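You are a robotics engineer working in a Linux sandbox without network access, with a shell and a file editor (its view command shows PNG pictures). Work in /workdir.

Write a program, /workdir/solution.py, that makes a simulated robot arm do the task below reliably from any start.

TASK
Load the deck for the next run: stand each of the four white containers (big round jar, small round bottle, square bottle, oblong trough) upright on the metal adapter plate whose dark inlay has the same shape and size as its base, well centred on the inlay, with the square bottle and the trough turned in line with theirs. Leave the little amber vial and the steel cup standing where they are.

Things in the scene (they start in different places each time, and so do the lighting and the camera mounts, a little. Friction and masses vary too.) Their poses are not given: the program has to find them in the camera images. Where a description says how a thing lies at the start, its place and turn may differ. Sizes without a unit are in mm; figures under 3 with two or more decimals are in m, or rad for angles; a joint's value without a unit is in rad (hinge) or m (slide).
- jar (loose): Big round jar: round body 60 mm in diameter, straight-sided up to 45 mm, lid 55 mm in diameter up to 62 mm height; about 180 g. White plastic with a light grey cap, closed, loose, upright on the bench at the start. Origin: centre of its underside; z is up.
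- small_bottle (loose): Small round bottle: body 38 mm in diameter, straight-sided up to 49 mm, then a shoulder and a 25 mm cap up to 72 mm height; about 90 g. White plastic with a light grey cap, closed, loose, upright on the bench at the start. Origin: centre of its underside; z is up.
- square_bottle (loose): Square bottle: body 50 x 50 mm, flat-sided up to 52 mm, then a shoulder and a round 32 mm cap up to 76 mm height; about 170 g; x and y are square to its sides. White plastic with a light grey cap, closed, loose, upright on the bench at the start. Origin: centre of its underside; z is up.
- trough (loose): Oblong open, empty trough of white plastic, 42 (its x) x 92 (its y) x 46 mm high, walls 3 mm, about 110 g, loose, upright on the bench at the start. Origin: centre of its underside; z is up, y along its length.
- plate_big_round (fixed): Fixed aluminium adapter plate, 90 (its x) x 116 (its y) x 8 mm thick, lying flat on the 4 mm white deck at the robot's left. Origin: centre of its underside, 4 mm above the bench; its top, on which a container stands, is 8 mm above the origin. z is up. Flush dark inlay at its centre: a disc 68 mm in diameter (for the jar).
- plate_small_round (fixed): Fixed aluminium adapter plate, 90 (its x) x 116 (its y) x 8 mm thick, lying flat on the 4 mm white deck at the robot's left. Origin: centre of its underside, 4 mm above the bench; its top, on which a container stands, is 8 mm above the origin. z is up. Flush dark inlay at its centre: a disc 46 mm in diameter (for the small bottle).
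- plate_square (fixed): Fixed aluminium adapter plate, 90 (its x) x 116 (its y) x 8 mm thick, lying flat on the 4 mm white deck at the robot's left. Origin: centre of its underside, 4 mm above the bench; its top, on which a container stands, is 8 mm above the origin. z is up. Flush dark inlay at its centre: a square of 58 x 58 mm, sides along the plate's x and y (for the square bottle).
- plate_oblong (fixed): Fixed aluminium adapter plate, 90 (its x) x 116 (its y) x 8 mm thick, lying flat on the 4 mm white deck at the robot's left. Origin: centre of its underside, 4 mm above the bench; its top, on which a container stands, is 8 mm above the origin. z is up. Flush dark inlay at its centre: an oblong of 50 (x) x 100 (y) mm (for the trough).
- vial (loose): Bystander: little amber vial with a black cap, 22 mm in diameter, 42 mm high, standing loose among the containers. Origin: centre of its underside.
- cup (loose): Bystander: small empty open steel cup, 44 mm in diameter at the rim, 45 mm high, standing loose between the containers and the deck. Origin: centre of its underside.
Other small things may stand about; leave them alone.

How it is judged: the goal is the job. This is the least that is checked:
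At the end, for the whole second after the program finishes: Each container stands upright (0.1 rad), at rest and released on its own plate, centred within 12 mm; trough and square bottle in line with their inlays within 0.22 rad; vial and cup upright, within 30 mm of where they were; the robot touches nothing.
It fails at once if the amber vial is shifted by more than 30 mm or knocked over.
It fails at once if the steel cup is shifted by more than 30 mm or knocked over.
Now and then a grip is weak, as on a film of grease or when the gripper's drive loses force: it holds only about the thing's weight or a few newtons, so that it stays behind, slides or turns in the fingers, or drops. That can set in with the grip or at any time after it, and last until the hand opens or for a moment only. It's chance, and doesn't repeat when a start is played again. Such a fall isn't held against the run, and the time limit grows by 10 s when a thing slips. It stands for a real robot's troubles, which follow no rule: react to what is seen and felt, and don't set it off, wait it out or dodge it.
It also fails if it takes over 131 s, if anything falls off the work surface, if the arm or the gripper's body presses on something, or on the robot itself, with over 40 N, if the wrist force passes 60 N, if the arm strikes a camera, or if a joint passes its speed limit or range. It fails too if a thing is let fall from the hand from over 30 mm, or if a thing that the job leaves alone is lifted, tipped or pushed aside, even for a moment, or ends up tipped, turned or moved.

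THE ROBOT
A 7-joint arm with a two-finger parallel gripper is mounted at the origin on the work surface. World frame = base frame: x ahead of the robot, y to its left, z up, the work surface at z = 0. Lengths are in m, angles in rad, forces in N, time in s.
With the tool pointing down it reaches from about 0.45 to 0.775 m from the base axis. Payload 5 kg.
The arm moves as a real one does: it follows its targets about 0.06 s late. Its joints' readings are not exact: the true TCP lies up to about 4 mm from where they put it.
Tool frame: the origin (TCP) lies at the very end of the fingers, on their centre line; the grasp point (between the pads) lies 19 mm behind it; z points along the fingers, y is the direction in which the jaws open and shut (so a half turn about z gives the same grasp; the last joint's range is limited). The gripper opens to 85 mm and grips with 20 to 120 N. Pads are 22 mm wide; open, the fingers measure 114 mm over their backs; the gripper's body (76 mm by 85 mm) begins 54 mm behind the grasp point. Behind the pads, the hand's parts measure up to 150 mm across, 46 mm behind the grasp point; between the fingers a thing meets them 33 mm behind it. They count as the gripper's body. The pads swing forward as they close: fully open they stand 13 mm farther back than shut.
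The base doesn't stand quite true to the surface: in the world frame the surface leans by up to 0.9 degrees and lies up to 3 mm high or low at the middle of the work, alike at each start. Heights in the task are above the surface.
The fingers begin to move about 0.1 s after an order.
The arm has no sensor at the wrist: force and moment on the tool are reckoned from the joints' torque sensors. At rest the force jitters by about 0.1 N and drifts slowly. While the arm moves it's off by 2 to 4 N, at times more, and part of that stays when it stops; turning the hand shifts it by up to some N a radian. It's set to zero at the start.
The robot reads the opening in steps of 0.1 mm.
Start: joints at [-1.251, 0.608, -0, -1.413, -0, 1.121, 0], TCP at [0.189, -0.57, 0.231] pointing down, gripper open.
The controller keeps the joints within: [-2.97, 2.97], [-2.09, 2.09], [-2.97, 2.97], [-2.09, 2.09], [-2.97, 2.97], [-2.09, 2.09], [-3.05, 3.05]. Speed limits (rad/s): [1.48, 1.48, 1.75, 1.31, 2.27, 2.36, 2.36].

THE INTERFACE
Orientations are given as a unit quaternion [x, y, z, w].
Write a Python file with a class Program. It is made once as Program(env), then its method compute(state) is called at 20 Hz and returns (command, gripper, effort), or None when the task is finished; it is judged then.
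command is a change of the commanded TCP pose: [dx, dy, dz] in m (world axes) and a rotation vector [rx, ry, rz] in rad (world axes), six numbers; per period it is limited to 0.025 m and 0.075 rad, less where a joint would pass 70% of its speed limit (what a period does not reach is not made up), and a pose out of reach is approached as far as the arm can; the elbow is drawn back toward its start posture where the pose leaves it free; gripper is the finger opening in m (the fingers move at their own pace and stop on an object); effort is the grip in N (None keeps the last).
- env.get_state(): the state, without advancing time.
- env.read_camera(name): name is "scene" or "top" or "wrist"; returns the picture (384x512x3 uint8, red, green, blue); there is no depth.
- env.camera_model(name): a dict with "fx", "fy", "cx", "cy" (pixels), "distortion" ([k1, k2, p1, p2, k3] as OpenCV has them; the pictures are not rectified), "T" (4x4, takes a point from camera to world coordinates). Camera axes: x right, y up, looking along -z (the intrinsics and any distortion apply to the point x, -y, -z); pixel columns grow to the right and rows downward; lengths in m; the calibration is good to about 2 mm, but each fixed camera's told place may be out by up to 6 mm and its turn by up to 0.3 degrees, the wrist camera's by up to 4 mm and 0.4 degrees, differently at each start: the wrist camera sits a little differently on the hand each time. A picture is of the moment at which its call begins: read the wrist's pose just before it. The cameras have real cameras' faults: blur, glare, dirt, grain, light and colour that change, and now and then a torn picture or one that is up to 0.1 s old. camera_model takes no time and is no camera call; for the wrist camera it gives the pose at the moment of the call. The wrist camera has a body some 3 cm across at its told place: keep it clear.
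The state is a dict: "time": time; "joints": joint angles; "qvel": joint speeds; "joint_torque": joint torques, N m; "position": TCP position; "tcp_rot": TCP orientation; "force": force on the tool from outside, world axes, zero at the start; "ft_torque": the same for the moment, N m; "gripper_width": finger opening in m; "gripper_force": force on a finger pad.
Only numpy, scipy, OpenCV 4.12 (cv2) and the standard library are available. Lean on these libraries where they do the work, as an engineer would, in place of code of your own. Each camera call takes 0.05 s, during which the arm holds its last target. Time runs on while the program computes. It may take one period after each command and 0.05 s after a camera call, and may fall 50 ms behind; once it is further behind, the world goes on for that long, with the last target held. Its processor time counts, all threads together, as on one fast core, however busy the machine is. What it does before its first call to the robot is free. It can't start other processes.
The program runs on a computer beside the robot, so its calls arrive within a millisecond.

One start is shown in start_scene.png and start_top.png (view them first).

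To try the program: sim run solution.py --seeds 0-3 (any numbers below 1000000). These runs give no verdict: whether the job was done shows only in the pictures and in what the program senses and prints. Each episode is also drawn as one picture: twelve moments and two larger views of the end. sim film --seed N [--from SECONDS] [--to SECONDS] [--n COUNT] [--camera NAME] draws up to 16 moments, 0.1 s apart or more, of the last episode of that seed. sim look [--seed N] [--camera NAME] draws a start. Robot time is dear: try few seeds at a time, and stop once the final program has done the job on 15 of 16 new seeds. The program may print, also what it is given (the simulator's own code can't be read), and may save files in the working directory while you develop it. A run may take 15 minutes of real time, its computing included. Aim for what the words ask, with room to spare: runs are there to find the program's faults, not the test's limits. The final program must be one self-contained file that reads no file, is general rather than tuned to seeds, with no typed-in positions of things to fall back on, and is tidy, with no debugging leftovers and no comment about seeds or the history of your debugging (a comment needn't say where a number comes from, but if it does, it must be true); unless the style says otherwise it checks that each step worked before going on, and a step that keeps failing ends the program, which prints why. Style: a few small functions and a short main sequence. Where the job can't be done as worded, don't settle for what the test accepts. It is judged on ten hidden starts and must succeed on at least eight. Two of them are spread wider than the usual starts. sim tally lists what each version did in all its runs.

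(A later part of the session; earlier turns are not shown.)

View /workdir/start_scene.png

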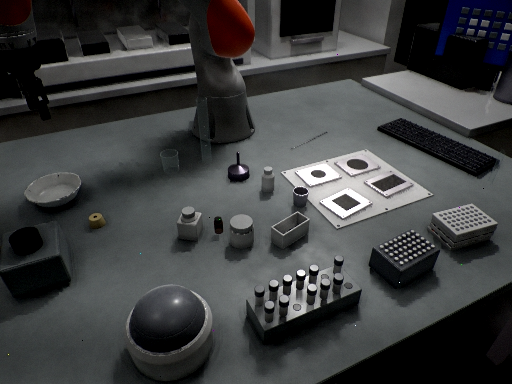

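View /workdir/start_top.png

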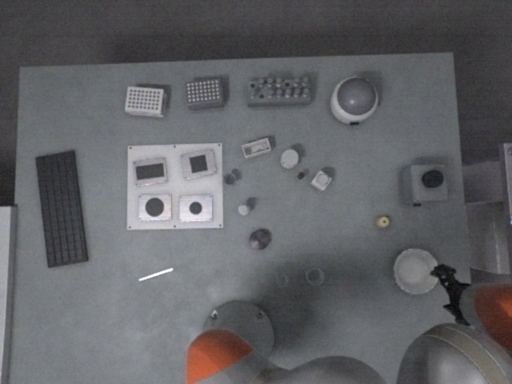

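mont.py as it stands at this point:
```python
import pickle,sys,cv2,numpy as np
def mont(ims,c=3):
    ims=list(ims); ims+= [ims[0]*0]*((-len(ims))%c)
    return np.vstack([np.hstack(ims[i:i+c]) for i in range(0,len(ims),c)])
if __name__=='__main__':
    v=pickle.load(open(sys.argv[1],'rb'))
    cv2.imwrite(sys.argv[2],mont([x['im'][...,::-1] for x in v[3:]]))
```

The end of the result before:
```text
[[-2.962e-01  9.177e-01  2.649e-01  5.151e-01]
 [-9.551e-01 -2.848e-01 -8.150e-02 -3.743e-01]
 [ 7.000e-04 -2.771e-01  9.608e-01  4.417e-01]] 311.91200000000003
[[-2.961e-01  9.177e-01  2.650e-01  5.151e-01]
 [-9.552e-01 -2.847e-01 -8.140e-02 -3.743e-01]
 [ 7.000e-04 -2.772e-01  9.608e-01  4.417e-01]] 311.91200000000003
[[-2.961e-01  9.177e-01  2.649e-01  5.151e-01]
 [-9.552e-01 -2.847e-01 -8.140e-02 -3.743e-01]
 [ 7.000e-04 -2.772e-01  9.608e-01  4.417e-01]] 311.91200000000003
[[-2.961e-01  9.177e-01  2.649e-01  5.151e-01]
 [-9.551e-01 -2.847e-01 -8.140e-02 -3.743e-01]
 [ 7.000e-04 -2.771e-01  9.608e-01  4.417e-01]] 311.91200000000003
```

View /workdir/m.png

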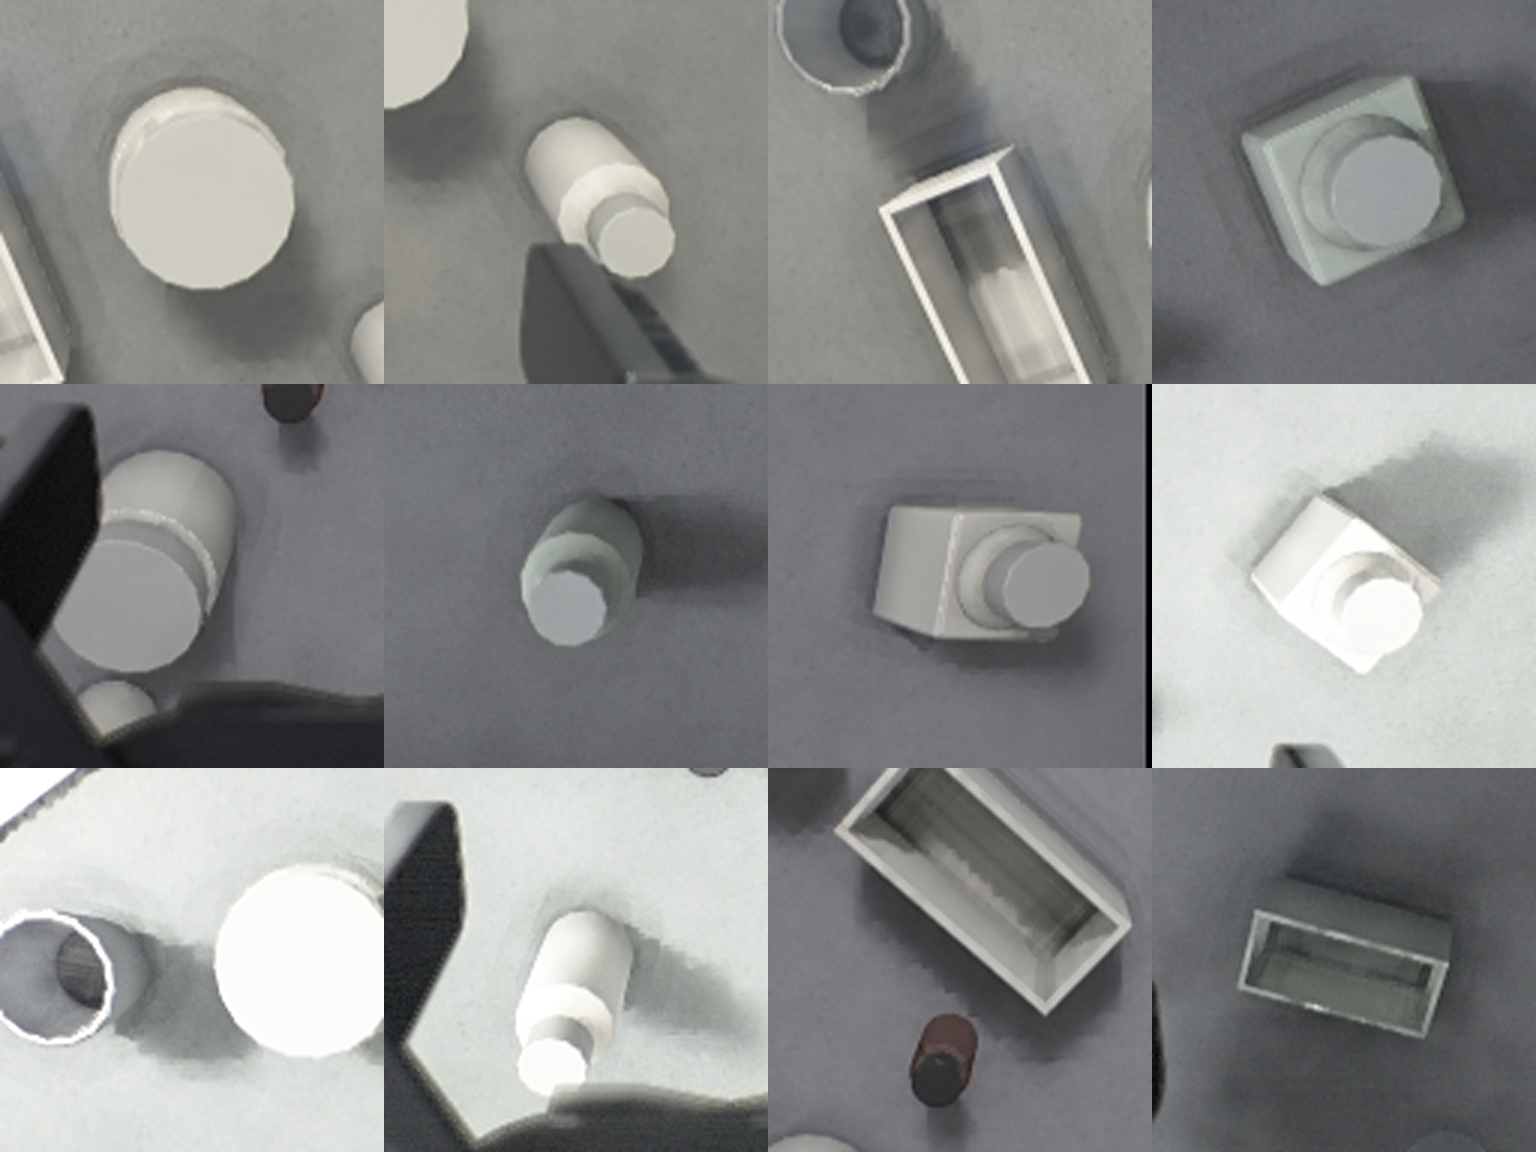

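```bash
cd /workdir; cat > vis.py <<'E'
from collections import namedtuple

import cv2
import numpy as np
from scipy import ndimage
from scipy.optimize import least_squares
from scipy.spatial.transform import Rotation

cv2.setNumThreads(1)

# ---------------------------------------------------------------- the things

# A level outline of a thing: a circle if length is None, else a rectangle.
# shade is +1 if it is usually lighter inside than outside, -1 if darker.
Outline = namedtuple("Outline", "width length z shade")
PLATE_TOP = 0.012
OUTLINES = {
    "jar": [Outline(.055, None, .062, 1), Outline(.060, None, .045, 1), Outline(.060, None, 0, 1)],
    "small_bottle": [Outline(.025, None, .072, 1), Outline(.038, None, .049, 1), Outline(.038, None, 0, 1)],
    "square_bottle": [Outline(.032, None, .076, 1), Outline(.050, .050, .052, 1), Outline(.050, .050, 0, 1)],
    "trough": [Outline(.042, .092, .046, 1), Outline(.036, .086, .046, -1), Outline(.042, .092, 0, 1)],
    "vial": [Outline(.018, None, .042, -1), Outline(.022, None, .030, -1), Outline(.022, None, 0, -1)],
    "cup": [Outline(.044, None, .045, 1), Outline(.041, None, .045, -1)],
    "jar inlay": [Outline(.068, None, PLATE_TOP, -1)],
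    "small_bottle inlay": [Outline(.046, None, PLATE_TOP, -1)],
    "square_bottle inlay": [Outline(.058, .058, PLATE_TOP, -1)],
    "trough inlay": [Outline(.050, .100, PLATE_TOP, -1)],
}


def symmetry(name):
    """The turn that leaves a thing looking the same; 0 if it is round."""
    boxes = [o for o in OUTLINES[name] if o.length]
    return 0 if not boxes else np.pi / 2 if boxes[0].width == boxes[0].length else np.pi


def outline_points(o, step=0.003):
    """Points on an outline and their outward normals, in the thing's frame."""
    if o.length is None:
        turn = np.exp(1j * np.linspace(0, 2 * np.pi, int(np.pi * o.width / step), endpoint=False))
        point, normal = turn * o.width / 2, turn
    else:
        sides = [(n, out, np.arange(step - along / 2, along / 2 - step / 2, step))
                 for n, out, along in zip((1, 1j, -1, -1j), (o.width, o.length) * 2, (o.length, o.width) * 2)]
        point = np.concatenate([n * (out / 2 + 1j * s) for n, out, s in sides])
        normal = np.concatenate([n + 0j * s for n, _, s in sides])
    flat = np.zeros(len(point))
    return np.c_[point.real, point.imag, flat + o.z], np.c_[normal.real, normal.imag, flat]


def outside(o, xy):
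    """Distance of points (thing's frame) from an outline, negative within it."""
    if o.length is None:
        return np.hypot(xy[..., 0], xy[..., 1]) - o.width / 2
    d = np.abs(xy[..., :2]) - (o.width / 2, o.length / 2)
    return np.linalg.norm(np.maximum(d, 0), axis=-1) + np.minimum(d.max(-1), 0)


def frame(shift=(0, 0, 0), turn=(0, 0, 0)):
    T = np.eye(4)
    T[:3, :3], T[:3, 3] = cv2.Rodrigues(np.array(turn, float))[0], shift
    return T


def standing(x, y, yaw, z=0.0):
    return frame((x, y, z), (0, 0, yaw))


def apply(T, points):
    return points @ T[:3, :3].T + T[:3, 3]


# -------------------------------------------------------------------- vision

FINGERS = np.array([(0, 270), (105, 236), (178, 236), (178, 322), (334, 322), (334, 236),
                    (410, 236), (512, 270), (512, 384), (0, 384)])
CELL = 0.002
AREA_X, AREA_Y = np.arange(0.32, 0.90, CELL), np.arange(-0.56, 0.50, CELL)
EDGE_CONTRAST = 0.012


class View:
    """An undistorted wrist picture with the camera pose it was told to have."""

    def __init__(self, picture, model):
        self.K = np.array([[model["fx"], 0, model["cx"]], [0, model["fy"], model["cy"]], [0, 0, 1]])
        self.told = np.array(model["T"]) @ np.diag([1, -1, -1, 1])
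        lens = np.array(model["distortion"])
        free = cv2.fillPoly(np.full(picture.shape[:2], 255, np.uint8), [FINGERS], 0)
        self.free = cv2.erode(cv2.undistort(free, self.K, lens), np.ones((5, 5)), borderValue=0) == 255
        self.colour = cv2.undistort(picture, self.K, lens)
        self.grey = cv2.GaussianBlur(np.log(self.colour.mean(2, dtype=np.float32) + 25), (0, 0), 0.7)
        self.slope = [cv2.Sobel(self.grey, -1, *axis, scale=1 / 8) for axis in ((1, 0), (0, 1))]

    def project(self, points):
        p = points @ self.K.T
        return p[..., :2] / p[..., 2:]


def sample(image, pixels, order=1):
    return ndimage.map_coordinates(image, [pixels[..., 1], pixels[..., 0]], order=order)


def edge_map(views, cameras, z):
    """Edges that the views agree on at height z, as doubled-angle complex numbers over the area."""
    total, count = 0, 0
    cells = np.array([[CELL, 0, AREA_X[0]], [0, CELL, AREA_Y[0]], [0, 0, z], [0, 0, 1]])
    for view, camera in zip(views, cameras):
        H = view.K @ np.linalg.inv(camera)[:3] @ cells
        grey, free = (cv2.warpPerspective(image, H, (len(AREA_X), len(AREA_Y)),
                                          flags=cv2.INTER_LINEAR | cv2.WARP_INVERSE_MAP)
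                      for image in (view.grey, view.free.astype(np.float32)))
        free = cv2.erode(free, None) > 0.99
        g = cv2.Sobel(grey, -1, 1, 0, scale=1 / 8) + 1j * cv2.Sobel(grey, -1, 0, 1, scale=1 / 8)
        total, count = total + free * g * g / (g.real ** 2 + g.imag ** 2 + EDGE_CONTRAST ** 2), count + free
    return (total / (count + 0.7)).astype(np.complex64)


def candidates(name, maps, count=5):
    """The poses (x, y, yaw) at which a thing's upper outlines fit the edge maps best."""
    yaws = np.arange(0, symmetry(name) or 0.01, np.pi / 24)
    upper = [o for o in OUTLINES[name] if o.z > 0]
    scores = np.zeros((len(yaws), len(AREA_Y), len(AREA_X)), np.float32)
    for score, yaw in zip(scores, yaws):
        for o in upper:
            point, normal = (apply(standing(0, 0, yaw), p) for p in outline_points(o, 0.001))
            reach = int(np.abs(point[:, :2]).max() / CELL) + 2
            kernel = np.zeros((2 * reach + 1,) * 2, np.complex64)
            col, row = np.round(point[:, :2] / CELL).astype(int).T + reach
            np.add.at(kernel, (row, col), (normal[:, 0] + 1j * normal[:, 1]) ** 2 / len(point))
            for part in (np.real, np.imag):
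                score += cv2.filter2D(part(maps[o.z]).copy(), -1, part(kernel).copy()) / len(upper)
    best = scores.max(0)
    rows, cols = np.nonzero(best == cv2.dilate(best, np.ones((11, 11))))
    top = np.argsort(-best[rows, cols])[:count]
    return [np.array([AREA_X[c], AREA_Y[r], yaws[scores[:, r, c].argmax()]]) for r, c in zip(rows[top], cols[top])]


def visible_points(name, eye):
    """Outline points, normals and shades that a camera at `eye` (thing's frame) can see."""
    parts = []
    for o in OUTLINES[name]:
        point, normal = outline_points(o)
        ray = eye - point
        seen = (ray * normal).sum(1) > 0.03 * np.linalg.norm(ray, axis=1) if o.z == 0 else np.ones(len(point), bool)
        for above in OUTLINES[name]:
            if above.z > o.z:
                seen &= outside(above, point + ray * (above.z - o.z) / ray[:, 2:]) > 0.0015
        parts.append((point[seen], normal[seen], np.full(seen.sum(), o.shade)))
    return [np.concatenate(p) for p in zip(*parts)]


Match = namedtuple("Match", "points pixels normals weights")


def match_edges(name, view, to_camera, reach):
    """Pair each visible outline point with the best picture edge within `reach` pixels across it."""
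    point, normal, shade = visible_points(name, np.linalg.inv(to_camera)[:3, 3])
    pixel = view.project(apply(to_camera, point))
    along = view.project(apply(to_camera, point + 1e-4 * np.cross((0, 0, 1), normal))) - pixel
    across = along[:, ::-1] * (-1, 1) / np.linalg.norm(along, axis=1, keepdims=True)
    keep = sample(view.free, pixel, 0)
    point, pixel, across, shade = point[keep], pixel[keep], across[keep], shade[keep]
    steps = np.arange(-reach, reach + 0.01, 0.25)
    line = pixel[:, None] + steps[:, None] * across[:, None]
    gx, gy = (sample(s, line) for s in view.slope)
    fall = -(gx * across[:, :1] + gy * across[:, 1:]) * shade[:, None]
    size = np.abs(fall)
    peak = np.zeros_like(size, bool)
    peak[:, 1:-1] = (size[:, 1:-1] >= size[:, :-2]) & (size[:, 1:-1] > size[:, 2:])
    quality = peak * (size / (np.hypot(gx, gy) + 1e-6)) ** 6 * size / (size + EDGE_CONTRAST) * np.where(fall > 0, 1, 0.4)
    best = (quality * np.exp(-0.5 * (steps / reach) ** 2)).argmax(1)
    rows = np.arange(len(best))
    return Match(point, line[rows, best], across, quality[rows, best])


def misfit(match, view, to_camera):
    return ((view.project(apply(to_camera, match.points)) - match.pixels) * match.normals).sum(1)


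def fit_edges(names, views, layout, guess, spread, reaches):
    """Fit parameters so that outlines lie on picture edges; returns them and each thing's support (0 to 1).

    layout(parameters) gives the things' poses and the views' camera poses. spread is the prior
    uncertainty of each parameter, reaches the search distance in pixels for each round.
    """
    def relative(x):
        poses, cameras = layout(x)
        return np.linalg.inv(cameras)[None] @ np.array(poses)[:, None]

    def residuals(u):
        T = relative(guess + u * spread)
        return np.concatenate([m.weights * misfit(m, views[j], T[i, j]) for i, j, m in matches] + [u])

    def match_all(u, reach):
        T = relative(guess + u * spread)
        found = [(i, j, match_edges(name, view, T[i, j], reach))
                 for i, name in enumerate(names) for j, view in enumerate(views)]
        return [f for f in found if len(f[2].points) > 10]

    u = np.zeros(len(guess))
    for reach in reaches:
        matches = match_all(u, reach)
        u = least_squares(residuals, u, loss="soft_l1", f_scale=reach / 6, max_nfev=3).x
    support, count = np.zeros(len(names)), np.full(len(names), 10.0)
    for i, _, m in match_all(u, 1.5):
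        support[i] += m.weights.sum()
        count[i] += len(m.weights)
    return guess + u * spread, support / count


def fit_standing(name, views, cameras, pose, z=0.0, reaches=(5, 3, 2)):
    """Refine the (x, y, yaw) of one upright thing; returns it and its support."""
    x, support = fit_edges([name], views, lambda x: ([standing(*x)], cameras), np.r_[pose[:3], z],
                           np.array([0.01, 0.01, 0.2 * bool(symmetry(name)), 0.002]), reaches)
    return x, support[0]
E
cat > t1.py <<'E'
import pickle,glob,time,sys
from vis import *
from mont import mont
np.set_printoptions(precision=4,suppress=True,linewidth=200)
def draw(view,cam,poses):
    im=cv2.resize(view.colour[...,::-1],None,fx=2,fy=2)
    for n,P in poses.items():
        T=np.linalg.inv(cam)@P
        for p in view.project(apply(T,visible_points(n,np.linalg.inv(T)[:3,3])[0])): 
            if abs(p).max()<2000: cv2.circle(im,tuple(int(a) for a in (p*2+.5).round()),1,(0,0,255),-1)
    return im
if __name__=='__main__':
  for f in sorted(glob.glob('data/s*.pkl')):
    V=[View(v['im'],v['model']) for v in pickle.load(open(f,'rb'))[4:]]
    vs=V[:6]; cams=[v.told for v in vs]; t=time.time()
    maps={z:edge_map(vs,cams,z) for z in {o.z for n in OUTLINES for o in OUTLINES[n] if o.z}}
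    print(f,time.time()-t)
    for n in OUTLINES:
        t=time.time();c=candidates(n,maps);t1=time.time()
        r=[fit_standing(n,vs,cams,p) for p in c]
        print(n,[(tuple((x[[0,1,3]]*1000).round().astype(int).tolist()),round(float(s),2)) for x,s in r],round(t1-t,2),round(time.time()-t1,2))
E
OMP_NUM_THREADS=1 python3 t1.py
```

```text
data/s15594235.pkl 1.0978128910064697
jar [((631, -135, -1), 0.6), ((484, 285, 1), 0.13), ((391, -510, -1), 0.14), ((612, 244, 2), 0.17), ((560, -6, -2), 0.16)] 0.07 0.37
small_bottle [((664, -237, 2), 0.61), ((385, -499, 0), 0.36), ((563, -17, -6), 0.27), ((371, -234, 0), 0.2), ((621, -131, 4), 0.18)] 0.07 0.3
square_bottle [((611, 267, 6), 0.17), ((382, -499, -16), 0.23), ((367, -230, -1), 0.73), ((666, -233, -5), 0.17), ((610, 248, 1), 0.12)] 0.89 0.36
trough [((546, -117, -3), 0.81), ((469, 113, 14), 0.42), ((405, 138, -27), 0.36), ((554, -79, -5), 0.42), ((464, 207, -3), 0.21)] 2.14 0.45
vial [((558, -219, -1), 0.56), ((382, -508, 0), 0.14), ((568, -12, 0), 0.2), ((623, 252, 4), 0.2), ((663, 203, 0), 0.12)] 0.07 0.28
cup [((560, -15, -4), 0.61), ((383, -503, -1), 0.37), ((663, -240, 1), 0.22), ((606, 137, -3), 0.23), ((551, -93, -3), 0.31)] 0.07 0.32
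jar inlay [((450, 297, -13), 0.88), ((633, -136, -11), 0.32), ((600, 269, 3), 0.24), ((435, 150, 0), 0.32), ((587, 127, 0), 0.24)] 0.04 0.29
small_bottle inlay [((598, 126, -7), 0.9), ((373, -508, 0), 0.32), ((664, -240, -4), 0.24), ((534, -183, -8), 0.24), ((624, -195, -8), 0.28)] 0.04 0.25
square_bottle inlay [((603, 275, -10), 0.9), ((439, 146, -1), 0.5), ((627, -189, -10), 0.23), ((609, 89, -12), 0.42), ((441, 102, 0), 0.38)] 0.41 0.27
trough inlay [((440, 124, -9), 0.89), ((543, -121, -6), 0.25), ((545, 268, 29), 0.19), ((624, 352, 0), 0.29), ((595, 236, -14), 0.41)] 0.99 0.31
data/s15594831.pkl 0.6643528938293457
jar [((588, -59, 0), 0.55), ((457, 280, 0), 0.11), ((557, -368, -2), 0.21), ((392, -508, 0), 0.11), ((470, 128, -1), 0.08)] 0.05 0.29
small_bottle [((451, -222, 0), 0.52), ((387, -497, 0), 0.29), ((517, -17, -5), 0.23), ((557, -371, 0), 0.21), ((461, 119, 0), 0.16)] 0.06 0.31
square_bottle [((555, -369, 3), 0.54), ((478, 115, -1), 0.12), ((388, -493, -4), 0.18), ((611, 271, 0), 0.13), ((585, -56, -1), 0.2)] 0.72 0.37
trough [((372, -312, 2), 0.73), ((602, 136, 0), 0.22), ((395, -354, -6), 0.26), ((654, 103, -3), 0.25), ((599, 107, 4), 0.2)] 2.05 0.58
vial [((556, -162, 0), 0.56), ((382, -508, 0), 0.15), ((624, 93, 0), 0.12), ((630, 134, 0), 0.11), ((628, 124, 0), 0.13)] 0.08 0.31
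cup [((512, -16, -3), 0.54), ((456, 120, -4), 0.33), ((385, -501, 0), 0.36), ((458, 133, -3), 0.27), ((590, -52, 0), 0.18)] 0.06 0.25
jar inlay [((434, 287, -6), 0.76), ((589, -60, -9), 0.28), ((595, 98, 0), 0.17), ((560, -368, -5), 0.22), ((610, 268, 10), 0.19)] 0.03 0.25
small_bottle inlay [((437, 125, -6), 0.76), ((374, -508, 0), 0.33), ((620, -107, -1), 0.22), ((584, 100, -3), 0.25), ((590, -42, 1), 0.17)] 0.02 0.22
square_bottle inlay [((601, 278, -6), 0.87), ((559, -366, 1), 0.25), ((582, 107, -3), 0.4), ((621, -109, -4), 0.21), ((605, 93, -1), 0.35)] 0.41 0.23
trough inlay [((589, 127, -4), 0.81), ((613, 124, -3), 0.47), ((374, -313, -11), 0.36), ((594, 168, -7), 0.44), ((357, -309, -13), 0.34)] 1.0 0.33
data/s15594986.pkl 0.6457936763763428
jar [((444, -190, -1), 0.64), ((622, -327, 1), 0.22), ((487, 288, 5), 0.13), ((385, -500, 0), 0.12), ((567, -6, 0), 0.16)] 0.06 0.35
small_bottle [((362, -259, 1), 0.6), ((388, -498, 0), 0.35), ((566, -16, -3), 0.25), ((622, -336, -5), 0.24), ((607, 131, -2), 0.1)] 0.07 0.32
square_bottle [((626, -329, 3), 0.67), ((391, -492, 0), 0.19), ((614, 272, -7), 0.14), ((442, -187, 0), 0.21), ((597, -128, -5), 0.33)] 0.83 0.38
trough [((588, -108, -2), 0.8), ((475, 213, 6), 0.22), ((475, 140, 1), 0.3), ((481, 122, 6), 0.33), ((632, 342, 0), 0.19)] 1.98 0.44
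vial [((532, -161, 0), 0.56), ((341, -245, 0), 0.14), ((385, -507, 0), 0.15), ((570, -13, 3), 0.22), ((385, -491, 0), 0.14)] 0.07 0.27
cup [((565, -14, -2), 0.5), ((385, -501, -1), 0.36), ((605, 130, -3), 0.25), ((582, -84, -1), 0.29), ((624, -334, 4), 0.28)] 0.07 0.3
jar inlay [((453, 301, -8), 0.88), ((623, -332, -1), 0.26), ((611, -359, -2), 0.21), ((444, -190, -12), 0.33), ((586, 121, 2), 0.28)] 0.04 0.26
small_bottle inlay [((597, 120, -3), 0.9), ((377, -507, 0), 0.35), ((561, -17, -2), 0.32), ((616, 78, -2), 0.22), ((579, 161, -1), 0.25)] 0.03 0.25
square_bottle inlay [((607, 277, -6), 0.92), ((623, -329, -1), 0.29), ((590, 277, -6), 0.56), ((627, 277, -6), 0.5), ((456, 151, -4), 0.46)] 0.42 0.28
trough inlay [((455, 129, -6), 0.9), ((583, -112, -5), 0.26), ((535, 280, 10), 0.17), ((650, 125, -1), 0.32), ((592, 71, 3), 0.17)] 1.06 0.32
data/s15595525.pkl 0.7985899448394775
jar [((496, -409, 4), 0.62), ((486, 122, 1), 0.11), ((695, -127, 1), 0.21), ((398, -499, 0), 0.17), ((481, 142, -3), 0.11)] 0.06 0.34
small_bottle [((557, -122, -1), 0.56), ((388, -495, 0), 0.36), ((696, -132, -4), 0.2), ((505, 17, -5), 0.29), ((497, -421, -2), 0.15)] 0.06 0.32
square_bottle [((693, -131, 1), 0.64), ((390, -491, -4), 0.19), ((563, -117, 0), 0.15), ((610, 139, 2), 0.2), ((491, 291, -1), 0.16)] 0.86 0.5
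trough [((615, 264, -3), 0.31), ((654, 260, 0), 0.35), ((630, 261, 1), 0.27), ((349, -259, -1), 0.79), ((559, 280, 10), 0.36)] 2.44 0.43
vial [((505, -237, 0), 0.59), ((375, -496, 0), 0.15), ((644, 232, -1), 0.17), ((644, 248, 0), 0.13), ((621, 231, 6), 0.23)] 0.07 0.32
cup [((500, 18, -5), 0.62), ((692, -130, 1), 0.29), ((387, -499, 0), 0.37), ((598, 129, -6), 0.28), ((495, -418, 5), 0.26)] 0.07 0.32
jar inlay [((456, 133, -7), 0.88), ((498, -409, -2), 0.32), ((699, -127, -6), 0.22), ((613, 247, 3), 0.23), ((480, 106, -1), 0.19)] 0.04 0.3
small_bottle inlay [((590, 120, -5), 0.9), ((377, -504, 4), 0.38), ((617, 81, -1), 0.22), ((534, -3, -7), 0.27), ((564, 159, -5), 0.25)] 0.04 0.31
square_bottle inlay [((465, 303, -10), 0.87), ((699, -121, -6), 0.24), ((697, -135, -4), 0.22), ((600, 243, 2), 0.44), ((570, 89, -6), 0.34)] 0.45 0.23
trough inlay [((603, 271, -7), 0.92), ((623, 352, -2), 0.37), ((626, 272, -7), 0.36), ((579, 272, -7), 0.39), ((591, 73, 4), 0.27)] 1.06 0.4
```

```bash
cd /workdir; python3 - <<'E'
s=open('vis.py').read()
head='''"""Stand four containers on their adapter plates.

The wrist camera surveys the bench. Known outlines are matched to the edges in its pictures, which
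also gives the camera's true place on the hand and the lean of the bench. Each container is then
gripped from above, carried round the other things, set down by touch and checked by eye.

Poses are (x, y, z, yaw) in the bench frame: the world frame, leant to lie on the surface.
"""
from collections import namedtuple

import cv2
import numpy as np
from scipy import ndimage, signal, sparse
from scipy.optimize import least_squares
from scipy.spatial import cKDTree
from scipy.spatial.transform import Rotation

cv2.setNumThreads(1)


class Failure(Exception):
    """A step that can't be done; it ends the program."""

'''
s=head+s[s.index('\n# ------'):]
s=s.replace('''def standing(x, y, yaw, z=0.0):''','''def standing(x, y, z, yaw):''')
s=s.replace('''def apply(T, points):''','''def wrap(angle, period):
    return (angle + period / 2) % period - period / 2 if period else 0.0


def apply(T, points):''')
s=s.replace('''    "trough inlay": [Outline(.050, .100, PLATE_TOP, -1)],
}
''','''    "trough inlay": [Outline(.050, .100, PLATE_TOP, -1)],
}

# Width between the jaws, and height of the fingertips above the container's underside.
Hold = namedtuple("Hold", "width tips")
HOLDS = {"jar": Hold(.060, .017), "small_bottle": Hold(.038, .026),
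         "square_bottle": Hold(.050, .029), "trough": Hold(.042, .015)}
''')
a=s.index('def candidates'); b=s.index('def visible_points')
s=s[:a]+'''def outline_kernel(outlines, yaw):
    """What the edge map looks like on these outlines, ready to be convolved with it."""
    point, normal = (apply(standing(0, 0, 0, yaw), np.vstack(p))
                     for p in zip(*(outline_points(o, 0.001) for o in outlines)))
    cell = np.round(point[:, :2] / CELL).astype(int)
    reach = np.abs(cell).max()
    kernel = np.zeros((2 * reach + 1,) * 2, np.complex64)
    np.add.at(kernel, tuple(reach - cell.T[::-1]), (normal[:, 0] - 1j * normal[:, 1]) ** 2 / len(point))
    return kernel


def candidates(name, edges_at, count=4):
    """The poses at which a thing's upper outlines fit the edge maps best."""
    yaws = np.arange(0, symmetry(name) or 0.01, np.pi / 24)
    levels = {o.z for o in OUTLINES[name]} - {0}
    scores = np.array([sum(
        signal.fftconvolve(edges_at(z), outline_kernel([o for o in OUTLINES[name] if o.z == z], yaw), "same").real
        for z in levels) for yaw in yaws])
    best = scores.max(0)
    rows, cols = np.nonzero(best == cv2.dilate(best, np.ones((21, 21))))
    top = np.argsort(-best[rows, cols])[:count]
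    return [np.array([AREA_X[c], AREA_Y[r], 0, yaws[scores[:, r, c].argmax()]]) for r, c in zip(rows[top], cols[top])]


'''+s[b:s.index('def fit_standing')]
s=s.replace("np.arange(0.32, 0.90, CELL), np.arange(-0.56, 0.50, CELL)","np.arange(0.24, 0.90, CELL), np.arange(-0.62, 0.50, CELL)")
s=s.replace("EDGE_CONTRAST = 0.012\n","EDGE_CONTRAST = 0.012\nMIN_SUPPORT = 0.4\n")
s=s.replace("from collections import namedtuple\n","from collections import namedtuple\nfrom functools import cache\n",1)
s=s.replace("def outline_points(","@cache\ndef outline_points(")
s+='''class Scene:
    """What is known of the bench, the camera's mount and the things."""

    def __init__(self):
        self.bench, self.mount = np.eye(4), np.eye(4)
        self.poses = {}
        self.clutter = np.zeros((0, 3))

    def cameras(self, views):
        return np.linalg.inv(self.bench) @ np.array([v.told for v in views]) @ self.mount

    def refine(self, name, views, pose):
        """Fit one upright thing near a pose; returns the new pose and its support."""
        cameras = self.cameras(views)
        spread = np.array([0.01, 0.01, 0.002, 0.2 * bool(symmetry(name))])
        pose, support = fit_edges([name], views, lambda x: ([standing(*x)], cameras), pose, spread, (6, 3, 2))
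        return pose, support[0]

    def find(self, names, views):
        """Search the pictures for the named things; returns the names of those not found."""
        edges_at = cache(lambda z: edge_map(views, self.cameras(views), z))
        fits = [(name, *self.refine(name, views, pose)) for name in names for pose in candidates(name, edges_at)]
        for name, pose, support in sorted(fits, key=lambda fit: -fit[2]):
            rivals = [p for n, p in self.poses.items() if n.endswith("inlay") == name.endswith("inlay")]
            taken = any(np.hypot(*(p - pose)[:2]) < 0.028 for p in rivals)
            if name not in self.poses and not taken and support > MIN_SUPPORT and abs(pose[2]) < 0.02:
                self.poses[name] = pose
        return [name for name in names if name not in self.poses]

    def calibrate(self, views):
        """Fit the camera's mount, the bench's height and lean and all poses together."""
        names, told = list(self.poses), np.array([v.told for v in views])

        def unpack(x):
            mount, bench = frame(x[:3], x[3:6]), frame((0, 0, x[6]), (x[7], x[8], 0))
            return mount, bench, np.insert(x[9:].reshape(-1, 3), 2, 0, axis=1)

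        def layout(x):
            mount, bench, poses = unpack(x)
            return [standing(*p) for p in poses], np.linalg.inv(bench) @ told @ mount

        guess = np.concatenate([np.zeros(9)] + [self.poses[n][[0, 1, 3]] for n in names])
        spread = np.concatenate([[0.002] * 3, [0.004] * 3, [0.01, 0.015, 0.015]]
                                + [(0.01, 0.01, 0.1 * bool(symmetry(n))) for n in names])
        x, _ = fit_edges(names, views, layout, guess, spread, (8, 5, 3, 2))
        self.mount, self.bench, poses = unpack(x)
        self.poses = dict(zip(names, poses))

    def map_clutter(self, views):
        """Note the edges that stand well above the bench and belong to nothing known."""
        heights = np.arange(0, 0.101, 0.01)
        agreement = np.abs([edge_map(views, self.cameras(views), z) for z in heights])
        agreement = ndimage.uniform_filter(agreement, (1, 3, 3))
        level = agreement.argmax(0)
        rows, cols = np.nonzero((level >= 2) & (agreement.max(0) > np.maximum(0.45, agreement[:2].max(0) + 0.15)))
        points = np.c_[AREA_X[cols], AREA_Y[rows], heights[level[rows, cols]]]
        for name, pose in self.poses.items():
            local = apply(np.linalg.inv(standing(*pose)), points)
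            margin = 0.05 if name.endswith("inlay") else 0.015
            points = points[np.min([outside(o, local) for o in OUTLINES[name]], axis=0) > margin]
        self.clutter = points

    def obstacles(self, but):
        """Points on the upper edges of everything that stands about, bar one thing."""
        return np.vstack([self.clutter] + [apply(standing(*pose), outline_points(o)[0])
                                           for name, pose in self.poses.items()
                                           if name != but and not name.endswith("inlay") for o in OUTLINES[name]])

    def goal(self, name):
        return self.poses[name + " inlay"] + (0, 0, PLATE_TOP, 0)

    def error(self, name):
        """How far a container is from its goal: distance and turn."""
        off = self.poses[name] - self.goal(name)
        return np.hypot(*off[:2]), abs(wrap(off[3], symmetry(name)))


# ------------------------------------------------------------------ planning

REACH = (0.425, 0.79)
MAX_TWIST = 2.2       # of the hand from pointing away from the base; keeps the last joint in range
CARRY_HEIGHT = 0.06
MARGIN = 0.012

# shift is how far the container's centre lies from the fingers along the tool's x.
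Grip = namedtuple("Grip", "hand opening shift clearance")


def hand_clearance(hand, opening, obstacles):
    """Least distance from the open hand to the obstacles as it comes straight down."""
    local = apply(np.linalg.inv(standing(*hand)), obstacles)
    parts = ((0.014, opening / 2 + 0.015, 0), (0.020, opening / 2 + 0.033, 0.030), (0.043, 0.075, 0.062))
    return min(np.maximum(outside(Outline(2 * x, 2 * y, 0, 0), local), z - local[:, 2]).min() for x, y, z in parts)


def plan_grip(name, pose, obstacles, liked_yaw, shifts=None):
    """The roomiest way to have the hand round a container at this pose, turned as liked if there is a choice."""
    obstacles = obstacles[np.argsort(np.linalg.norm(obstacles[:, :2] - pose[:2], axis=1))[:600]]
    shifts = shifts or ((0, -0.01, 0.01, -0.02, 0.02) if name == "trough" else (0,))
    radial = np.arctan2(pose[1], pose[0])
    yaws = pose[3] + np.pi / 2 + np.arange(-3 * np.pi, 3 * np.pi, symmetry(name) or np.pi / 18)
    options = []
    for yaw in yaws[np.abs(yaws - radial) < MAX_TWIST]:
        for shift in shifts:
            hand = np.r_[pose[:3] + (-shift * np.cos(yaw), -shift * np.sin(yaw), HOLDS[name].tips), yaw]
            for gap in (0.010, 0.005):
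                opening = HOLDS[name].width + 2 * gap
                room = hand_clearance(hand, opening, obstacles)
                merit = min(room, 0.02) + 0.1 * min(room, 0.04) + 1.2 * gap * (room > 0.005) - 0.4 * abs(shift)
                options.append((merit - 0.002 * abs(yaw - liked_yaw), Grip(hand, opening, shift, room)))
    return max(options, key=lambda option: option[0])[1]


def plan_carry(name, start, end, obstacles):
    """A level path for the loaded hand that goes round things, and over them only where it must."""
    step, radius = 0.01, max(np.linalg.norm(outline_points(o)[0][:, :2], axis=1).max() for o in OUTLINES[name])
    cells = np.stack(np.meshgrid(np.arange(0.2, 0.8, step), np.arange(-0.65, 0.5, step)), -1).reshape(-1, 2)
    cells = cells[np.abs(np.hypot(*cells.T) - np.mean(REACH)) < np.ptp(REACH) / 2]
    grid = cKDTree(cells)
    room = cKDTree(obstacles[:, :2]).query(cells)[0] - radius
    cost = 1 + (np.maximum(0.06 - room, 0) / 0.015) ** 2
    i, j = grid.query_pairs(2.3 * step, output_type="ndarray").T
    graph = sparse.csr_array((np.hypot(*(cells[i] - cells[j]).T) * (cost[i] + cost[j]), (i, j)), (len(cells),) * 2)
    first, last = grid.query([start[:2], end[:2]])[1]
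    towards = sparse.csgraph.dijkstra(graph, directed=False, indices=last, return_predecessors=True)[1]
    route = [first]
    while route[-1] != last:
        route.append(towards[route[-1]])
    xy = np.vstack([start[:2], cells[route[1:-1]], end[:2]])
    xy = np.vstack([start[:2], ndimage.gaussian_filter1d(xy, 1.2, axis=0, mode="nearest")[1:-1], end[:2]])
    away = cKDTree(xy).query(obstacles[:, :2])[0] - MARGIN
    tips = HOLDS[name].tips
    needed = obstacles[:, 2] + MARGIN + np.select([away < radius, away < 0.075], [tips, 0], -np.inf)
    height = max(CARRY_HEIGHT + tips, needed.max())
    return np.c_[xy, np.full(len(xy), height), np.linspace(start[3], end[3], len(xy))]


# -------------------------------------------------------------------- motion

PERIOD = 0.05
OPEN = 0.085
EFFORT = 60.0
TOOL_DOWN = np.diag([1.0, -1, -1, 1])
HOVER = 0.14


class Arm:
    """Moves the hand through poses in the bench frame. Methods that take time are generators of commands."""

    def __init__(self, env, scene):
        self.env, self.scene = env, scene
        self.state = env.get_state()
        self.target = self.measured()
        self.opening = OPEN

    def measured(self):
        return frame(self.state["position"], Rotation.from_quat(self.state["tcp_rot"]).as_rotvec())

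    def pose(self):
        T = np.linalg.inv(self.scene.bench) @ self.target
        radial = np.arctan2(T[1, 3], T[0, 3])
        return np.r_[T[:3, 3], radial + wrap(np.arctan2(T[1, 0], T[0, 0]) - radial, 2 * np.pi)]

    def command(self, target):
        turn = Rotation.from_matrix(target[:3, :3] @ self.target[:3, :3].T).as_rotvec()
        change, self.target = np.r_[target[:3, 3] - self.target[:3, 3], turn], target
        return change, self.opening, EFFORT

    def wait(self, seconds):
        for _ in range(round(seconds / PERIOD)):
            yield self.command(self.target)

    def follow(self, path, speed, stop=lambda: False, ramp=0.3):
        """Run smoothly along a path of poses; returns whether stop() ended it early."""
        path = np.vstack([self.pose(), path])
        legs = np.diff(path, axis=0)
        times = np.r_[0, np.cumsum(np.maximum(np.linalg.norm(legs[:, :3], axis=1) / speed, np.abs(legs[:, 3]) / 1.2))]
        pace = np.convolve(np.ones(int(times[-1] / PERIOD) + 1), np.ones(round(ramp / PERIOD)))
        for t in np.cumsum(pace) / pace.sum() * times[-1]:
            if stop():
                return True
            yield self.command(self.scene.bench @ standing(*(np.interp(t, times, c) for c in path.T)) @ TOOL_DOWN)
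        return False

    def move(self, pose, speed=0.35):
        """Go to a pose, swinging round the base, and come to rest there."""
        for _ in range(3):
            ends = np.array([(np.hypot(p[0], p[1]), np.arctan2(p[1], p[0]), p[2], p[3]) for p in (self.pose(), pose)])
            r, angle, z, yaw = np.linspace(*ends, 20).T
            yield from self.follow(np.c_[r * np.cos(angle), r * np.sin(angle), z, yaw], speed)
            yield from self.wait(0.25)
            if np.abs(self.measured() - self.target)[:3].max() < 0.002:
                return
            self.target = self.measured()
        raise Failure(f"the arm does not get to {np.round(pose, 3)}")

    def level(self, z):
        """The present pose at another height."""
        return self.pose() * (1, 1, 0, 1) + (0, 0, z, 0)

    def lower(self, z, speed, force):
        """Go straight down to z, or until something bears on the hand; returns whether it did."""
        forces = []

        def touched():
            forces.append(self.state["force"][2])
            return forces[-1] - np.median(forces[-12:]) > force

        hit = yield from self.follow([self.level(z)], speed, touched, ramp=0.15)
        if hit:
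            yield self.command(self.measured())
        return hit

    def jaws(self, opening):
        """Order an opening and wait until the fingers have stopped."""
        self.opening = opening
        yield from self.wait(0.2)
        for _ in range(40):
            before = self.state["gripper_width"]
            yield from self.wait(0.1)
            if abs(self.state["gripper_width"] - before) < 0.0003:
                return

    def view(self):
        model = self.env.camera_model("wrist")
        return View(self.env.read_camera("wrist"), model)


# ------------------------------------------------------------------- the job

SURVEY = [(0.36, -0.42, 0.28, 0), (0.58, -0.42, 0.28, 0), (0.66, -0.24, 0.28, 0), (0.44, -0.24, 0.28, 0),
          (0.47, -0.05, 0.28, 0), (0.68, -0.05, 0.28, 0), (0.68, 0.16, 0.28, 0), (0.48, 0.14, 0.28, 0),
          (0.56, 0.30, 0.28, 0)]
TURNED_VIEWS = [(0.54, 0.20, 0.20, -1.2), (0.54, 0.12, 0.20, 1.7)]
TOLERANCE = (0.004, 0.07)
MAX_TRIES = 5


class Program:
    def __init__(self, env):
        self.scene = Scene()
        self.arm = Arm(env, self.scene)
        self.steps = self.main()

    def compute(self, state):
        self.arm.state = state
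        try:
            return next(self.steps, None)
        except Failure as why:
            print(f"Stopped: {why}")
            return None

    def main(self):
        yield from self.survey()
        tries = dict.fromkeys(HOLDS, 0)
        while todo := [name for name in HOLDS if not np.less(self.scene.error(name), TOLERANCE).all()]:
            name = max(todo, key=self.priority)
            tries[name] += 1
            if tries[name] > MAX_TRIES:
                raise Failure(f"the {name} is not on its inlay after {MAX_TRIES} tries")
            yield from self.transfer(name)
            yield from self.locate(name)
            print(f"{self.arm.state['time']:.0f} s: {name} is {1000 * self.scene.error(name)[0]:.1f} mm from its goal")
        print("All four containers stand on their inlays.")

    def photograph(self, poses):
        views = []
        for pose in poses:
            yield from self.arm.move(pose)
            views.append(self.arm.view())
        return views

    def survey(self):
        """Find every thing, and calibrate the camera and the bench on them."""
        views = yield from self.photograph(SURVEY)
        turned = yield from self.photograph(TURNED_VIEWS)
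        missing = self.scene.find(list(OUTLINES), views)
        if len(missing) < len(OUTLINES) / 2:
            self.scene.calibrate(views + turned)
            missing = self.scene.find(missing, views + turned)
        if missing:
            raise Failure(f"can't find the {', '.join(missing)}")
        self.scene.map_clutter(views + turned)

    def grip_for(self, name):
        pose = self.scene.poses[name]
        return plan_grip(name, pose, self.scene.obstacles(name), np.arctan2(pose[1], pose[0]))

    def priority(self, name):
        """Containers with room for the fingers go first, and of those the one for the farthest plate."""
        return min(self.grip_for(name).clearance, MARGIN), self.scene.goal(name)[1]

    def locate(self, name):
        """Measure a container from above where it should be; search round that place if it isn't there."""
        arm, scene = self.arm, self.scene
        yield from arm.move(arm.level(HOVER))
        expected = scene.poses.pop(name)
        pose, support = scene.refine(name, [arm.view(), arm.view()], expected)
        if support > MIN_SUPPORT and abs(pose[2] - expected[2]) < 0.006:
            scene.poses[name] = pose
            return
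        arm.opening = OPEN
        radius, angle = np.clip(np.hypot(*expected[:2]), 0.51, 0.70), np.arctan2(expected[1], expected[0])
        ring = [(r * np.cos(a), r * np.sin(a), 0.22, angle) for r, a in (
            (radius - 0.06, angle - 0.12), (radius + 0.06, angle - 0.1),
            (radius + 0.06, angle + 0.1), (radius - 0.06, angle + 0.12))]
        if scene.find([name], (yield from self.photograph(ring))):
            raise Failure(f"the {name} is lost or no longer upright")

    def pick(self, name):
        """Close the hand on a container; returns the grip, or None with the hand open if that failed."""
        arm = self.arm
        for _ in range(3):
            grip = self.grip_for(name)
            arm.opening = OPEN
            yield from arm.move(np.r_[grip.hand[:2], HOVER, grip.hand[3]])
            yield from self.locate(name)
            grip = plan_grip(name, self.scene.poses[name], self.scene.obstacles(name), grip.hand[3])
            if np.linalg.norm(arm.pose()[:3] - (*grip.hand[:2], HOVER)) < 0.025:
                break
        else:
            raise Failure(f"the {name} can't be measured from above")
        if grip.clearance < 0.002:
            raise Failure(f"there is no room for the fingers round the {name}")
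        arm.opening = grip.opening
        yield from arm.move(np.r_[grip.hand[:2], 0.10, grip.hand[3]])
        if not (yield from arm.lower(grip.hand[2], 0.08, force=12)):
            yield from arm.wait(0.1)
            yield from arm.jaws(0)
            if abs(arm.state["gripper_width"] - HOLDS[name].width) < 0.004:
                return grip
        yield from arm.jaws(grip.opening)

    def transfer(self, name):
        """Carry a container to its plate. Leaves the hand open, and the container's likely pose in the scene."""
        arm, scene = self.arm, self.scene
        grip = yield from self.pick(name)
        if not grip:
            print(f"No proper grip on the {name}.")
            return
        obstacles = scene.obstacles(name)
        end = plan_grip(name, scene.goal(name), obstacles, grip.hand[3], [grip.shift]).hand
        path = plan_carry(name, grip.hand, end, obstacles)
        width = arm.state["gripper_width"]

        def slipped():
            return abs(arm.state["gripper_width"] - width) > 0.002

        if (yield from arm.follow(path[:1], 0.12, slipped)):
            print(f"The {name} slipped as it was lifted.")
            end = grip.hand
        elif (yield from arm.follow(path, 0.18, slipped)):
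            print(f"The {name} slipped on the way.")
            end = arm.level(HOLDS[name].tips)
        yield from arm.wait(0.2)
        if arm.state["gripper_width"] > 0.02:
            yield from self.set_down(end[2])
        yield from arm.jaws(grip.opening)
        turn = end[3] - grip.hand[3]
        centre = apply(standing(*end), np.array([grip.shift, 0, -HOLDS[name].tips]))
        scene.poses[name] = np.r_[centre, scene.poses[name][3] + turn]

    def set_down(self, z):
        """Lower the load until it stands; z is where the fingertips should be then."""
        if not (yield from self.arm.lower(z + 0.025, 0.08, force=6)):
            yield from self.arm.lower(z - 0.004, 0.02, force=4)
'''
open('solution.py','w').write(s)
E
cat > dbg.py <<'E'
import sys
# builds run.py = solution.py + recording
s=open('solution.py').read()
s+='''
import pickle as _p, time as _t
_P=Program
class Program(_P):
    def __init__(s,env):
        s.rec=dict(views=[],log=[],poses=[]); rc=env.read_camera
        class E:
            get_state=staticmethod(env.get_state); camera_model=staticmethod(env.camera_model)
            @staticmethod
            def read_camera(n):
                m=env.camera_model(n); im=rc(n); s.rec['views'].append(dict(name=n,model=m,im=im,t=s.arm.state['time'])); return im
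        super().__init__(E)
    def compute(s,st):
        try: r=super().compute(st)
        except Exception:
            import traceback; traceback.print_exc(file=__import__('sys').stdout); r=None
        s.rec['log'].append(np.r_[st['time'],st['position'],st['force'],st['gripper_width'],st['gripper_force'],s.arm.opening,s.arm.target[:3,3],st['joints']])
        key={k:v.tolist() for k,v in s.scene.poses.items()}
        if not s.rec['poses'] or s.rec['poses'][-1][1]!=key: s.rec['poses'].append((st['time'],key))
        if r is None:
            s.rec.update(bench=s.scene.bench,mount=s.scene.mount,clutter=s.scene.clutter)
            f='data/r%d.pkl'%(int(_t.time()*1000)%100000000); _p.dump(s.rec,open(f,'wb')); print(f)
        return r
'''
open('run.py','w').write(s)
E
python3 dbg.py; sim run run.py --seeds 0-1
```

```text
seed 0: ran (23.58 s, 2.58 s of it while the program computed)
  peaks (forces smoothed over 0.04 s; joint_speed as a share of its limit): {'wrist_N': 3.19, 'joint_speed': 0.7}
  printed:
    Stopped: there is no room for the fingers round the jar
    data/r16154266.pkl
seed 1: ran (24.77 s, 2.77 s of it while the program computed)
  peaks (forces smoothed over 0.04 s; joint_speed as a share of its limit): {'wrist_N': 2.53, 'joint_speed': 0.7}
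  printed:
    Stopped: there is no room for the fingers round the small_bottle
    data/r16158313.pkl
seed 0 drawn, picture: /workdir/pics/film_7_0.png
seed 1 drawn, picture: /workdir/pics/film_7_1.png
2 run
```

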